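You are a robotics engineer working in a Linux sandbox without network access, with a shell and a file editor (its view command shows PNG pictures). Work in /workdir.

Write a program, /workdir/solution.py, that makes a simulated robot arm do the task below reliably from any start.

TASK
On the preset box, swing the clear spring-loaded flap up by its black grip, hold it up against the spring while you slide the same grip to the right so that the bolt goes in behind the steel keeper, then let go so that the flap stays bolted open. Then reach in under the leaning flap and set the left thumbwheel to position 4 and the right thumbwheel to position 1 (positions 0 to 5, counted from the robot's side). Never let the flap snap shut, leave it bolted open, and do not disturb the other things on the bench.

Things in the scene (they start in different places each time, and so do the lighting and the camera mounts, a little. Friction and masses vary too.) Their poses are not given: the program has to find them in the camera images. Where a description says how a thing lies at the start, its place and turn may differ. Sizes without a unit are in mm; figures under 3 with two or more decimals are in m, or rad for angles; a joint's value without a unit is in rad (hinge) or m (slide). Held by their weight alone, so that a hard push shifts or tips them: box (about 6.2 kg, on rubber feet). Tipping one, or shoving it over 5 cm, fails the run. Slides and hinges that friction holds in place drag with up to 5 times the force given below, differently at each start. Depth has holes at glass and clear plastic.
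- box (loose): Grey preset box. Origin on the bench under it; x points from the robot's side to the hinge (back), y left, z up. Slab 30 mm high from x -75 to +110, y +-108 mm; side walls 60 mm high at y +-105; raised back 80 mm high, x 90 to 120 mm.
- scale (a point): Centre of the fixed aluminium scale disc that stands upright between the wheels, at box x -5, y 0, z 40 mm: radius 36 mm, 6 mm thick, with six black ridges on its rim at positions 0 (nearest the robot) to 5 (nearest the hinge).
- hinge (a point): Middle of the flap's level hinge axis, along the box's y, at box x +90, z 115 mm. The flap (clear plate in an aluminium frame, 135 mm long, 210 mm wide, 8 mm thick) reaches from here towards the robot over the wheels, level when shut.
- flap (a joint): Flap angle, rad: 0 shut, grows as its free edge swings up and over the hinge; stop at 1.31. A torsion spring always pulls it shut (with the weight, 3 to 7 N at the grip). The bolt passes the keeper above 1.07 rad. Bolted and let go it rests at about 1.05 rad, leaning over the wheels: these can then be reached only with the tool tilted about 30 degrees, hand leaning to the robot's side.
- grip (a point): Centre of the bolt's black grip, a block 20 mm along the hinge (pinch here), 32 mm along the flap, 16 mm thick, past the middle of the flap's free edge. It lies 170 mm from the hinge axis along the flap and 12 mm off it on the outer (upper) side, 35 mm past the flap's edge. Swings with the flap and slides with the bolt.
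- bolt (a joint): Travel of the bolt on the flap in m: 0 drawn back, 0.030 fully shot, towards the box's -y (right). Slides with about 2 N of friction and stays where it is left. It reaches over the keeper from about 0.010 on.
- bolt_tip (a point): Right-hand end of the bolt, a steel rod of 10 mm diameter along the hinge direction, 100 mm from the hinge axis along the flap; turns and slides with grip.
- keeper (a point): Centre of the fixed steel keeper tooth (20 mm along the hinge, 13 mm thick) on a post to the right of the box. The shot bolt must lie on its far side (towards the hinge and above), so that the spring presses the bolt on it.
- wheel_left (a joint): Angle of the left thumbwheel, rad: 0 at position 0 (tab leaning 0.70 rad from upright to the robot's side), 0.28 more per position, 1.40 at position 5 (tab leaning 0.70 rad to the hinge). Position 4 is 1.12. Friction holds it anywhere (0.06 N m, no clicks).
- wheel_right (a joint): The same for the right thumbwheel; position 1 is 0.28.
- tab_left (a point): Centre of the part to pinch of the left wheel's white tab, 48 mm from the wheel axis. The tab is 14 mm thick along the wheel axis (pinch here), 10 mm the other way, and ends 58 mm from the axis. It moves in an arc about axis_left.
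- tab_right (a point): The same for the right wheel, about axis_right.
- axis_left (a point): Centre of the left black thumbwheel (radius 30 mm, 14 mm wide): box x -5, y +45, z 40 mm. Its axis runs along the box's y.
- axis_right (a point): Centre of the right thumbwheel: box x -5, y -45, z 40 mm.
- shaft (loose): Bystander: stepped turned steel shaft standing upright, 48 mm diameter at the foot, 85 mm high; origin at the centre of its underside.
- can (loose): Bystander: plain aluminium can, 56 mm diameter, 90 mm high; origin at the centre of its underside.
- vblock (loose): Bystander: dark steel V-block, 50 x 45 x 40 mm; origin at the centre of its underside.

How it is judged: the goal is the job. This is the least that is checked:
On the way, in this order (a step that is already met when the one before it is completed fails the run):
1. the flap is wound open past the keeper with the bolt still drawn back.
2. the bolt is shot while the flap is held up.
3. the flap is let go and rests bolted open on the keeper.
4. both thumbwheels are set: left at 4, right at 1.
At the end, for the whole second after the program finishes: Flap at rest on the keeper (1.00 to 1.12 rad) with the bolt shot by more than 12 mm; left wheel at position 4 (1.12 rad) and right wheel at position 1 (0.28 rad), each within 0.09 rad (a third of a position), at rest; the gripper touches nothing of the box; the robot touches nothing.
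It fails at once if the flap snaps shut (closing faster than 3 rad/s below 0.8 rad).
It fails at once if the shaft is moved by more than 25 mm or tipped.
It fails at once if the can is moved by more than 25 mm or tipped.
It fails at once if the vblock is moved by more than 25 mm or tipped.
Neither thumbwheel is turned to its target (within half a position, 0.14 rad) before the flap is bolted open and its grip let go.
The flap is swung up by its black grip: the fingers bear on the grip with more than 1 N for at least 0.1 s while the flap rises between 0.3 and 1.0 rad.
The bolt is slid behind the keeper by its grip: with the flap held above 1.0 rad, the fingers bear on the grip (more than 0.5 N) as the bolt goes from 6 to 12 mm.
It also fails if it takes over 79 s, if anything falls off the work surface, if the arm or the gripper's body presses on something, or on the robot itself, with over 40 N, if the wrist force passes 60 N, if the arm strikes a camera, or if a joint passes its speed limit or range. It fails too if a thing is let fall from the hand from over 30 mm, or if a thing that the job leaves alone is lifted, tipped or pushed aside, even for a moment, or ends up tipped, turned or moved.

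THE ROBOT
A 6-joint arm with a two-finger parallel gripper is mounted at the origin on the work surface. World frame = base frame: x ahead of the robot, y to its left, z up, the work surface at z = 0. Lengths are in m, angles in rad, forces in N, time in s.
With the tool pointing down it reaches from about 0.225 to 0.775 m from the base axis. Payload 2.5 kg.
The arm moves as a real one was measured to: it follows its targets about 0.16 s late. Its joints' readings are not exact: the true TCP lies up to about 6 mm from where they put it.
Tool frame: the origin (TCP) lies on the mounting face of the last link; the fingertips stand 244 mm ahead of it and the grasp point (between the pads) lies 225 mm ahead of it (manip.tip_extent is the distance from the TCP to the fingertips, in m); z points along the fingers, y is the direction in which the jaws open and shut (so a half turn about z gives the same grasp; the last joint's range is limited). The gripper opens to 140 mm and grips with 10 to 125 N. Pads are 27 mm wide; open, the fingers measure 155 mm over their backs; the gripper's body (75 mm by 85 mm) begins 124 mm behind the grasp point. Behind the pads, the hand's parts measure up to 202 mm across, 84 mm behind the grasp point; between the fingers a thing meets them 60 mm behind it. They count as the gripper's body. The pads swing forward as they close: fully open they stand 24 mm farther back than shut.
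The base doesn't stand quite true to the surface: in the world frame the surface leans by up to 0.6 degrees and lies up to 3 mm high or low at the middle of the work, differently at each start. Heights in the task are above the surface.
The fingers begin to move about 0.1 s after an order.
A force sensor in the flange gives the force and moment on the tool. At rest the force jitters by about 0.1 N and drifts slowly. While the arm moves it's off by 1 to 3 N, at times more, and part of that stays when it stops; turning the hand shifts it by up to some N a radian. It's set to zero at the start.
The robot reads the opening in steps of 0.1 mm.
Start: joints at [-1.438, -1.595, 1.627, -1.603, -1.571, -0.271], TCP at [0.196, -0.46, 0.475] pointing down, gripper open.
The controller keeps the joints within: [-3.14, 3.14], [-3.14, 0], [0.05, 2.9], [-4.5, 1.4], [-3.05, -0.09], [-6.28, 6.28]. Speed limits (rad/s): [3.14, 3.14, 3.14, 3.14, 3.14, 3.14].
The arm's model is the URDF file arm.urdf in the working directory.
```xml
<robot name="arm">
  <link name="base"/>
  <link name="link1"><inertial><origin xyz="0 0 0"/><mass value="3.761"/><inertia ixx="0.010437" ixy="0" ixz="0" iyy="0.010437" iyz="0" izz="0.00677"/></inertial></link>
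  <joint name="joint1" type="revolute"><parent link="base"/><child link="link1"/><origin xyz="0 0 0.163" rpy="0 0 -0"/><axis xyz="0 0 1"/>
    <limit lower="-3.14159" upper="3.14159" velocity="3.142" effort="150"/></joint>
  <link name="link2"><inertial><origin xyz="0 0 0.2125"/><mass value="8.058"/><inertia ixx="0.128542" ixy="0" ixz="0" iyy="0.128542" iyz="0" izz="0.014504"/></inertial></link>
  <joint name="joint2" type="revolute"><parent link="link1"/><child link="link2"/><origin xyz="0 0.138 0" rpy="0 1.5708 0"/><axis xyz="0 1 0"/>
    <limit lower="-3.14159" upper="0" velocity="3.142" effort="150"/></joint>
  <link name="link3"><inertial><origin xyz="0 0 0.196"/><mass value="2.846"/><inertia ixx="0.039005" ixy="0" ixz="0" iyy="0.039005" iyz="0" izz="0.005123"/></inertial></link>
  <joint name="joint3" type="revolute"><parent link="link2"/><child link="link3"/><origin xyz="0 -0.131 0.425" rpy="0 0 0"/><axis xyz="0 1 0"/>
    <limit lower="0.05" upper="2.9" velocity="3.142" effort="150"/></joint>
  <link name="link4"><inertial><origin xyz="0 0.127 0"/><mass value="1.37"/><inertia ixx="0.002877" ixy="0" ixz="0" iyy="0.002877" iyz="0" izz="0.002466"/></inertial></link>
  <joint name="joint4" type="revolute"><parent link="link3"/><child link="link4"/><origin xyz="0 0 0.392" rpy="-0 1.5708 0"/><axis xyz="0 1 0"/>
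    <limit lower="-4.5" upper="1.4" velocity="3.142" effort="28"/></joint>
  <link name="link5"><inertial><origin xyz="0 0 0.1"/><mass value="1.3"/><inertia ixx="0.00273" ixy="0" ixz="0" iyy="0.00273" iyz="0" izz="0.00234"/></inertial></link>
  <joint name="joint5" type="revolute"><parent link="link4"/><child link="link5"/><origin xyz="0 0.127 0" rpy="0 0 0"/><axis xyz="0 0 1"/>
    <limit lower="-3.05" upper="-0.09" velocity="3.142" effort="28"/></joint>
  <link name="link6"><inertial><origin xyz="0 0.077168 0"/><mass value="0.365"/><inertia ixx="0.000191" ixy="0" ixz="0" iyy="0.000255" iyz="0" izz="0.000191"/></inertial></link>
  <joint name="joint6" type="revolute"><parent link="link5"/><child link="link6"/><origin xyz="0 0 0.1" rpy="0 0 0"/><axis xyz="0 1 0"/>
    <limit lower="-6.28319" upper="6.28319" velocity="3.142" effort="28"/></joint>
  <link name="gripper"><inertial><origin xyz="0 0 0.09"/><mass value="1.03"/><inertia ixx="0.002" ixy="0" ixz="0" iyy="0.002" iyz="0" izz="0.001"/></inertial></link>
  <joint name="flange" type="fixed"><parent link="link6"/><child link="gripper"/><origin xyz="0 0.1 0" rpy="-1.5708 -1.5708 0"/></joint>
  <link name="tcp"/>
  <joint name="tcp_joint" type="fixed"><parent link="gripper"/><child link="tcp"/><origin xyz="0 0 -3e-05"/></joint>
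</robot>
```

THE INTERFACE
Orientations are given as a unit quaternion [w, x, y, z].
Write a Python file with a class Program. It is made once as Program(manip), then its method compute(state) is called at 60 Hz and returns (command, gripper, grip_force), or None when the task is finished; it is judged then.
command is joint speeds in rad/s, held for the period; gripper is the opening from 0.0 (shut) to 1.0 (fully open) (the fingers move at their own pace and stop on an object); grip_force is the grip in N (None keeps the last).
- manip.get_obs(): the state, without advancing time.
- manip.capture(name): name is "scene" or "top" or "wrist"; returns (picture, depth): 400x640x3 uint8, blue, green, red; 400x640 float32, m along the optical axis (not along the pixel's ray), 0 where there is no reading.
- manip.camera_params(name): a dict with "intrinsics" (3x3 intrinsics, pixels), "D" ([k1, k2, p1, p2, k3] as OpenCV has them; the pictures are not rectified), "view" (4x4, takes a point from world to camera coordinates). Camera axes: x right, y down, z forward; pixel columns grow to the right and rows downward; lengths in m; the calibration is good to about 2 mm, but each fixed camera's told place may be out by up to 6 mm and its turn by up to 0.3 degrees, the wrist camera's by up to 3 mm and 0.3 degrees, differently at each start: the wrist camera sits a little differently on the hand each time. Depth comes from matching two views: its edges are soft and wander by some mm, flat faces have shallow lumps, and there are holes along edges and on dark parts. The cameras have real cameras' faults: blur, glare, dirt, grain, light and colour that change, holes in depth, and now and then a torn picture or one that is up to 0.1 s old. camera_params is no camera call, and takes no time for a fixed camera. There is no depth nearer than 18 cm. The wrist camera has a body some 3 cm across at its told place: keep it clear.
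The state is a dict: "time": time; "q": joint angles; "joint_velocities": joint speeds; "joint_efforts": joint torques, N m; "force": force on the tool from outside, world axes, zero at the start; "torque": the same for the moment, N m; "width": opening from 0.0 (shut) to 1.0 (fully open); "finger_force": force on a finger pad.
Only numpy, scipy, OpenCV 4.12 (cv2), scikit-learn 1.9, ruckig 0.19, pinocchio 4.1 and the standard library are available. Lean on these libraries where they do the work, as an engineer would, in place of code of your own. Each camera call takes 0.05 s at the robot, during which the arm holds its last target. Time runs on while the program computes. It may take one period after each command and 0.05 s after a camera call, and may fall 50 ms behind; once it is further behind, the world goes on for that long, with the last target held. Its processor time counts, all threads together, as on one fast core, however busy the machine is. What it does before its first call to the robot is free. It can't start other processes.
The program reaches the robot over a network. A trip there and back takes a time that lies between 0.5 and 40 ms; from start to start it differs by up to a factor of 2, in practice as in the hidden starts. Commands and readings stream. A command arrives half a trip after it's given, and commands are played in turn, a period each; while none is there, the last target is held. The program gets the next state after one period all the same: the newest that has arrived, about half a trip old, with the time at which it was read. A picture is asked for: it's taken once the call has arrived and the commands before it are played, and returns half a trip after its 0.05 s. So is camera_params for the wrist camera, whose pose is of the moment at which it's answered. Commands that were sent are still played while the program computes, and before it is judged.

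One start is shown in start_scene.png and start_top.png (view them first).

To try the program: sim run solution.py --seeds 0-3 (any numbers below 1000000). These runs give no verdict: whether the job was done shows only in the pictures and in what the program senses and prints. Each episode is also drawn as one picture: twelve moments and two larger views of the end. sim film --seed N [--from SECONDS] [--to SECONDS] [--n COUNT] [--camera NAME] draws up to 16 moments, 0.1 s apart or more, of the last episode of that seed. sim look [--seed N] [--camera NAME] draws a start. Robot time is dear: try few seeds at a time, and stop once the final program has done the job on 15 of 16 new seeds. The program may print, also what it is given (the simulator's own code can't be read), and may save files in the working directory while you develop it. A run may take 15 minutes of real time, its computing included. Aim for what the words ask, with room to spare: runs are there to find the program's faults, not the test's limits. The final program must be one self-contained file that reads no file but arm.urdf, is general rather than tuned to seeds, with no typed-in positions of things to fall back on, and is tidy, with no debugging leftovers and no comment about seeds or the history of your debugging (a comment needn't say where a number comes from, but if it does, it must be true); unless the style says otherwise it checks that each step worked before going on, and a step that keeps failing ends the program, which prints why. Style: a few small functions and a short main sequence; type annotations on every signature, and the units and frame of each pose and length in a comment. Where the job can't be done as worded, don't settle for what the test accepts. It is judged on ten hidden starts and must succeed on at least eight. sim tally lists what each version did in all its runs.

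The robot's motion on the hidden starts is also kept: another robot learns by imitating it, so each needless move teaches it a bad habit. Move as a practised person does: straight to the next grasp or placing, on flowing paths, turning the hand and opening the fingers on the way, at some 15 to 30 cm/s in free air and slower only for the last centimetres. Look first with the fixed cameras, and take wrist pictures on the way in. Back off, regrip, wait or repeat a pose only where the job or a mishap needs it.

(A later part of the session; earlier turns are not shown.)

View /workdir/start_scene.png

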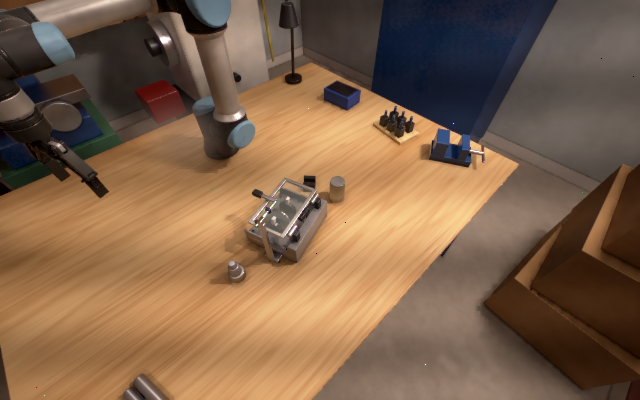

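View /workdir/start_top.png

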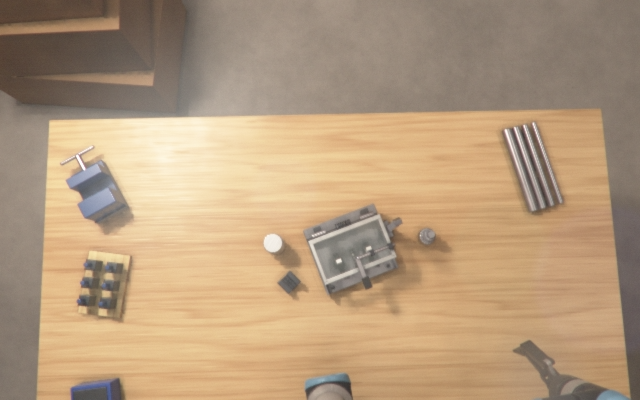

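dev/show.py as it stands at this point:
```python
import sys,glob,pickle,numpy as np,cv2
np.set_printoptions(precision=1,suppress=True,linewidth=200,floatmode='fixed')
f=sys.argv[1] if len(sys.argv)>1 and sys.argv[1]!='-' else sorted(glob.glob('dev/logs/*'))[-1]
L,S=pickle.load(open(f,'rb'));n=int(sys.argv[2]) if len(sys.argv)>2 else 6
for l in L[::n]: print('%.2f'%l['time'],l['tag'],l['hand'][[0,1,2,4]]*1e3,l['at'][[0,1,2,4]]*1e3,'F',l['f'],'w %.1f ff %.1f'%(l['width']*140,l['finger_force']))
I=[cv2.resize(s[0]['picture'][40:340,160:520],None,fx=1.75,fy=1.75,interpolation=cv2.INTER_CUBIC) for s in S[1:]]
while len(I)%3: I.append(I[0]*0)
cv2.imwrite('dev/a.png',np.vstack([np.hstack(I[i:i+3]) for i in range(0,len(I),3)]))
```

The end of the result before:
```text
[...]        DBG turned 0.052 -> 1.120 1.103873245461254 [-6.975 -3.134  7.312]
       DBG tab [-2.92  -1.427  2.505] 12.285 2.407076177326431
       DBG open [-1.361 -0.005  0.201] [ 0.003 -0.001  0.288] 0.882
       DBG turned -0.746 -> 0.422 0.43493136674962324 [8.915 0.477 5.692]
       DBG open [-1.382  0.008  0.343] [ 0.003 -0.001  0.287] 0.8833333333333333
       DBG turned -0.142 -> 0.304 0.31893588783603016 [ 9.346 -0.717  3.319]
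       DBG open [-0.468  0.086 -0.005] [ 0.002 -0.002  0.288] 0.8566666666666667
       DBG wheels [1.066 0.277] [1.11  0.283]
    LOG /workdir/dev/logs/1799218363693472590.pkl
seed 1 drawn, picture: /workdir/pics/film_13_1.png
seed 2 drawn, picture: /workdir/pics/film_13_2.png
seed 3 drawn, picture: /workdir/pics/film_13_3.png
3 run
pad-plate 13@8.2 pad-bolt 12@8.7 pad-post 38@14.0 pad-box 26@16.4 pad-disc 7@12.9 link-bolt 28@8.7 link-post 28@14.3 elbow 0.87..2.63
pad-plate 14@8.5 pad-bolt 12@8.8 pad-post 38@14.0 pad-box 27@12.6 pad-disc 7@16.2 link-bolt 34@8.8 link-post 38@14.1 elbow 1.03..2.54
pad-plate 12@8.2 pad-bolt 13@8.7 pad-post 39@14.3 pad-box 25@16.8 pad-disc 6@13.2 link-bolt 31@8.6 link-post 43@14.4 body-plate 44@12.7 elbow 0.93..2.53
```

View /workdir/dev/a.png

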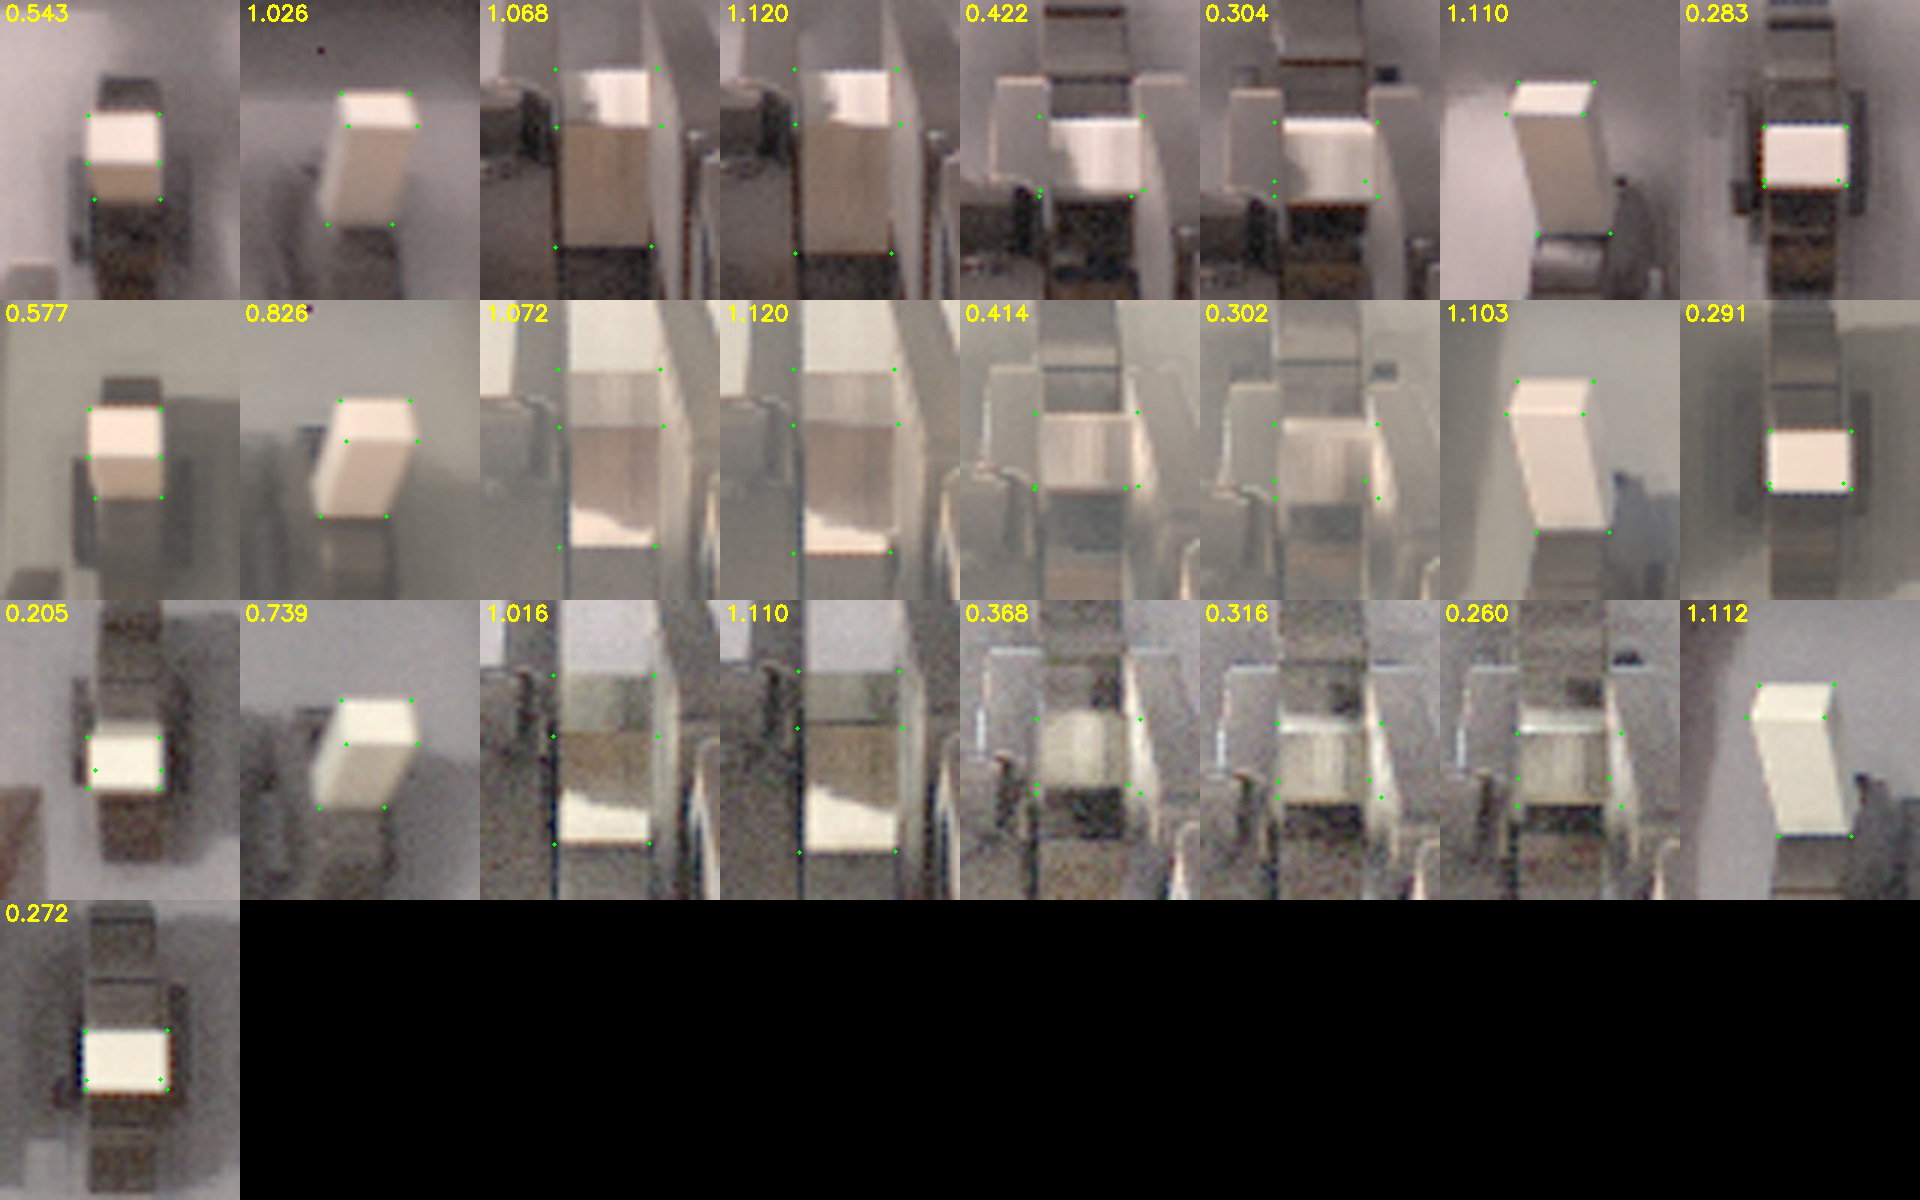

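```bash
cd /workdir; python dev/show.py dev/logs/1799218364072221091.pkl 4 | awk '$1>3.9 && $1<8.8'
```

View /workdir/pics/film_13_2.png

```text
3.92 take_grip/move [-80.1   0.0 127.1 940.0] [-86.4   0.7 132.4 939.6] F [-1.5  0.7  1.0] w 48.0 ff 0.0
3.98 take_grip/wait [-80.0   0.0 127.0 940.0] [-83.4   0.3 129.7 939.5] F [-0.9  1.2  0.4] w 48.0 ff 0.0
4.05 take_grip/wait [-80.0   0.0 127.0 940.0] [-81.6   0.1 128.2 939.5] F [-0.1  0.6  0.5] w 48.0 ff 0.0
4.12 take_grip/close/wait [-80.0   0.0 127.0 940.0] [-80.7  -0.0 127.5 939.8] F [-1.0  0.5  1.2] w 48.0 ff 0.0
4.18 take_grip/close [-80.0   0.0 127.0 940.0] [-80.3  -0.0 127.2 939.8] F [0.1 0.3 0.6] w 47.1 ff 0.0
4.25 take_grip/close [-80.0   0.0 127.0 940.0] [-80.1  -0.0 127.1 939.9] F [0.1 0.4 0.2] w 31.9 ff 0.0
4.32 take_grip/close/wait [-80.0   0.0 127.0 940.0] [-80.1   0.0 127.0 939.9] F [-5.1 -0.4  2.5] w 19.0 ff 28.7
4.38 take_grip/close/wait [-80.0   0.0 127.0 940.0] [-80.1   0.0 127.0 939.9] F [-3.5 -0.6  2.3] w 19.0 ff 28.6
4.51 bolt_flap/swing/move [-79.7   0.1 127.0 939.0] [-79.8   0.1 126.8 939.9] F [-3.9 -0.7  2.3] w 19.0 ff 28.6
4.58 bolt_flap/swing/move [-79.6   0.1 128.1 932.5] [-79.8   0.1 126.8 939.7] F [-3.9 -0.3  2.4] w 19.0 ff 28.6
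4.64 bolt_flap/swing/move [-79.4   0.1 131.0 915.3] [-79.8   0.1 126.9 938.1] F [-2.8 -0.3  1.3] w 19.0 ff 28.4
4.71 bolt_flap/swing/move [-78.8   0.1 135.9 886.4] [-79.8   0.1 127.5 931.6] F [-0.3 -0.3 -2.4] w 19.0 ff 28.0
4.78 bolt_flap/swing/move [-77.8   0.1 142.6 846.4] [-79.6   0.2 129.3 917.5] F [-3.8 -0.4 -2.7] w 19.0 ff 28.4
4.84 bolt_flap/swing/move [-76.5   0.1 150.5 799.7] [-79.1   0.3 132.7 893.7] F [-13.1  -1.4  -1.3] w 19.0 ff 29.0
4.91 bolt_flap/swing/move [-75.0   0.0 158.5 751.5] [-78.3   0.7 137.6 860.0] F [-23.3  -2.5   0.3] w 19.0 ff 29.9
4.97 bolt_flap/swing/move [-73.3  -0.0 166.6 703.3] [-77.1   1.2 144.0 819.3] F [-30.7  -2.6   2.2] w 19.0 ff 30.6
5.04 bolt_flap/swing/move [-71.3  -0.1 174.6 655.1] [-75.6   1.4 151.4 775.2] F [-31.5  -4.3   4.3] w 19.0 ff 30.6
5.11 bolt_flap/swing/move [-68.9  -0.2 182.4 606.9] [-73.8   1.3 159.3 729.0] F [-27.0  -4.6   3.8] w 19.0 ff 30.3
5.17 bolt_flap/swing/move [-65.9  -0.3 190.0 558.8] [-71.7   1.2 167.5 682.3] F [-16.2  -2.2   0.6] w 19.0 ff 29.2
5.24 bolt_flap/swing/move [-62.2  -0.3 197.4 510.6] [-69.3   1.0 175.7 635.1] F [-3.8  1.1 -4.5] w 19.0 ff 28.0
5.31 bolt_flap/swing/move [-58.1  -0.2 204.4 462.4] [-66.3   0.9 183.6 587.5] F [ 5.5  3.6 -9.8] w 19.0 ff 27.1
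5.38 bolt_flap/swing/move [-53.4  -0.2 211.2 414.2] [-63.0   0.7 191.1 539.4] F [  8.3   3.7 -11.6] w 19.0 ff 26.8
5.44 bolt_flap/swing/move [-48.5  -0.1 217.7 366.0] [-59.3   0.5 198.3 491.0] F [  8.4   3.4 -11.6] w 19.0 ff 26.8
5.51 bolt_flap/swing/move [-43.2  -0.1 224.0 317.8] [-55.2   0.5 205.2 442.6] F [  5.1   2.3 -10.8] w 19.0 ff 27.1
5.58 bolt_flap/swing/move [-37.7  -0.0 230.1 269.6] [-50.7   0.5 212.0 394.3] F [ 1.4  2.9 -8.1] w 19.0 ff 27.5
5.64 bolt_flap/swing/move [-32.1  -0.0 236.0 221.4] [-45.9   0.6 218.6 345.9] F [-1.4  2.8 -5.9] w 19.0 ff 27.8
5.71 bolt_flap/swing/move [-26.1  -0.0 241.7 173.2] [-40.8   0.6 225.1 297.7] F [-2.0  1.4 -4.0] w 19.0 ff 28.1
5.78 bolt_flap/swing/move [-19.9  -0.0 247.0 125.1] [-35.4   0.6 231.3 249.5] F [-4.0  1.0 -2.3] w 19.0 ff 28.2
5.84 bolt_flap/swing/move [-13.4  -0.0 252.1  76.9] [-29.7   0.6 237.3 201.3] F [-5.5  1.2 -1.6] w 19.0 ff 28.4
5.91 bolt_flap/swing/move [ -6.7  -0.0 256.8  28.7] [-23.7   0.7 243.0 153.2] F [-5.7  0.8 -0.6] w 19.0 ff 28.5
5.97 bolt_flap/swing/move [  0.2  -0.0 261.2 -19.5] [-17.5   0.7 248.4 105.0] F [-7.5  1.2 -0.0] w 19.0 ff 28.6
6.04 bolt_flap/swing/move [  7.3  -0.0 265.2 -67.7] [-11.0   0.7 253.5  56.9] F [-8.4  1.7  1.5] w 19.0 ff 28.8
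6.11 bolt_flap/swing/move [  14.5   -0.0  268.9 -115.1] [ -4.3   0.7 258.3   8.8] F [-8.1  1.2  2.6] w 19.0 ff 28.9
6.17 bolt_flap/swing/move [  21.0    0.0  272.0 -157.4] [  2.7   0.7 262.8 -39.2] F [-8.5  1.8  3.9] w 19.0 ff 29.0
6.24 bolt_flap/swing/move [  26.0    0.0  274.1 -189.3] [  9.7   0.8 266.9 -86.1] F [-8.3  0.9  4.9] w 19.0 ff 29.2
6.31 bolt_flap/swing/move [  29.1    0.0  275.4 -209.3] [  16.2    0.8  270.3 -128.8] F [-8.6  2.0  6.8] w 19.0 ff 29.3
6.38 bolt_flap/swing/move [  30.5    0.1  276.1 -218.2] [  21.7    0.8  272.9 -164.2] F [-9.1  2.7  8.5] w 19.0 ff 29.5
6.44 bolt_flap/swing/move [  30.7    0.1  276.4 -220.0] [  25.6    0.7  274.6 -189.9] F [-8.4  2.7  9.5] w 19.0 ff 29.5
6.51 bolt_flap/move [  30.7    0.0  276.5 -220.0] [  27.9    0.7  275.7 -205.8] F [-7.8  2.3  7.9] w 19.0 ff 29.4
6.58 bolt_flap/move [  30.7   -1.1  276.5 -220.0] [  29.1    0.7  276.2 -214.1] F [-6.5  2.8  4.8] w 19.0 ff 29.2
6.64 bolt_flap/move [  30.7   -4.4  276.5 -220.0] [  29.6    0.6  276.5 -218.0] F [-6.8  3.3  4.4] w 19.0 ff 29.1
6.71 bolt_flap/move [  30.7   -8.9  276.5 -220.0] [  29.8   -0.4  276.6 -219.8] F [-5.4  3.8  2.7] w 19.0 ff 29.0
6.78 bolt_flap/move [  30.7  -13.5  276.5 -220.0] [  29.9   -2.7  276.6 -220.5] F [-5.3  4.2  2.2] w 19.0 ff 28.9
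6.84 bolt_flap/move [  30.7  -18.1  276.5 -220.0] [  29.9   -6.2  276.6 -221.1] F [-4.8  4.1  1.7] w 19.0 ff 28.8
6.91 bolt_flap/move [  30.7  -22.7  276.5 -220.0] [  29.9  -10.3  276.6 -221.2] F [-5.6  3.7  0.9] w 19.0 ff 28.7
6.97 bolt_flap/move [  30.7  -26.7  276.5 -220.0] [  30.0  -14.7  276.6 -221.3] F [-4.9  3.2  0.5] w 19.0 ff 28.7
7.04 bolt_flap/move [  30.7  -28.9  276.5 -220.0] [  30.0  -19.2  276.6 -221.4] F [-4.9  3.6 -0.0] w 19.0 ff 28.7
7.11 bolt_flap/move [  30.7  -29.4  276.5 -220.0] [  30.0  -23.2  276.5 -221.5] F [-4.6  3.2  0.0] w 19.0 ff 28.7
7.17 bolt_flap/swing/move [  30.6  -29.4  276.4 -219.6] [  30.0  -26.0  276.6 -221.4] F [-4.8  3.4  0.2] w 19.0 ff 28.8
7.24 bolt_flap/swing/move [  29.9  -29.4  276.2 -215.2] [  30.0  -27.6  276.5 -221.4] F [-4.9  2.7  0.3] w 19.0 ff 28.8
7.31 bolt_flap/swing/move [  27.9  -29.4  275.4 -202.4] [  29.9  -28.3  276.5 -220.5] F [-5.0  3.1  1.3] w 19.0 ff 28.8
7.38 bolt_flap/swing/move [  24.9  -29.4  274.2 -183.6] [  29.3  -28.5  276.2 -216.5] F [-5.2  3.6  1.8] w 19.0 ff 28.9
7.44 bolt_flap/swing/move [  21.7  -29.4  272.9 -163.7] [  27.8  -28.7  275.6 -207.1] F [-4.6  3.5  1.9] w 19.0 ff 29.0
7.51 bolt_flap/swing/move [  18.9  -29.4  271.7 -146.1] [  25.6  -28.7  274.7 -192.8] F [-4.1  3.8 -0.3] w 19.0 ff 28.8
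7.58 bolt_flap/swing/move [  17.2  -29.4  270.9 -135.4] [  22.8  -28.7  273.5 -175.9] F [-3.4  3.8 -1.5] w 19.0 ff 28.6
7.64 bolt_flap/swing/move [  16.4  -29.3  270.5 -130.0] [  20.2  -28.7  272.4 -159.7] F [-2.9  3.6 -4.1] w 19.0 ff 28.4
7.71 bolt_flap/swing/move [  15.7  -29.3  270.2 -125.5] [  18.1  -28.7  271.4 -147.1] F [-2.4  3.5 -5.9] w 19.0 ff 28.3
7.78 bolt_flap/swing/move [  15.0  -29.3  269.8 -121.0] [  16.7  -28.7  270.7 -138.3] F [-2.8  4.2 -5.4] w 19.0 ff 28.3
7.84 bolt_flap/swing/move [  14.3  -29.3  269.4 -116.4] [  15.7  -28.7  270.2 -131.7] F [-2.8  3.0 -4.9] w 19.0 ff 28.3
7.91 bolt_flap/swing/move [  13.6  -29.3  269.1 -111.9] [  14.9  -28.7  269.8 -126.2] F [-2.6  3.3 -4.1] w 19.0 ff 28.3
7.97 bolt_flap/swing/move [  12.9  -29.3  268.7 -107.3] [  14.2  -28.7  269.4 -121.2] F [-1.3  3.2 -2.0] w 19.0 ff 28.6
8.04 bolt_flap/release/wait [  12.8  -29.3  268.7 -106.2] [  13.8  -28.7  269.2 -115.5] F [ 1.5  4.0 -0.8] w 19.0 ff 28.8
8.11 bolt_flap/release/wait [  12.8  -29.3  268.7 -106.2] [  13.5  -28.7  269.1 -110.4] F [4.1 4.0 0.2] w 19.0 ff 28.9
8.18 bolt_flap/release/wait [  12.8  -29.3  268.7 -106.2] [  13.1  -29.1  268.9 -108.2] F [ 1.5  0.2 -0.9] w 31.0 ff 0.0
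8.24 bolt_flap/release/wait [  12.8  -29.3  268.7 -106.2] [  12.8  -29.2  268.8 -107.2] F [ 1.2  0.6 -1.0] w 46.6 ff 0.0
8.31 duck_under_flap/move [  12.6  -29.3  268.7 -105.2] [  12.8  -29.3  268.7 -106.6] F [ 1.3  0.7 -1.2] w 48.0 ff 0.0
8.38 duck_under_flap/move [ 11.7 -29.3 268.8 -97.9] [  12.8  -29.3  268.7 -106.3] F [ 1.3  0.5 -1.0] w 48.0 ff 0.0
8.44 duck_under_flap/move [  9.3 -29.2 268.9 -79.0] [  12.6  -29.3  268.6 -104.6] F [ 2.5  0.5 -1.1] w 48.0 ff 0.0
8.51 duck_under_flap/move [  5.2 -29.1 269.2 -47.3] [ 11.9 -29.3 268.6 -98.3] F [ 2.5  0.3 -1.4] w 48.0 ff 0.0
8.57 duck_under_flap/move [ -0.6 -28.8 269.2  -3.1] [ 10.2 -29.3 268.7 -83.6] F [ 2.9  0.2 -2.0] w 48.0 ff 0.0
8.64 duck_under_flap/move [ -8.4 -28.0 268.8  53.2] [  7.1 -29.2 268.8 -58.3] F [ 3.9 -0.0 -1.0] w 48.0 ff 0.0
8.71 duck_under_flap/move [-18.2 -26.5 267.6 120.6] [  2.3 -28.9 268.9 -21.2] F [ 3.1  0.3 -1.9] w 48.0 ff 0.0
8.78 duck_under_flap/move [-29.6 -24.1 265.2 194.6] [ -4.2 -28.2 268.7  27.7] F [ 3.3  0.0 -0.8] w 48.0 ff 0.0
```

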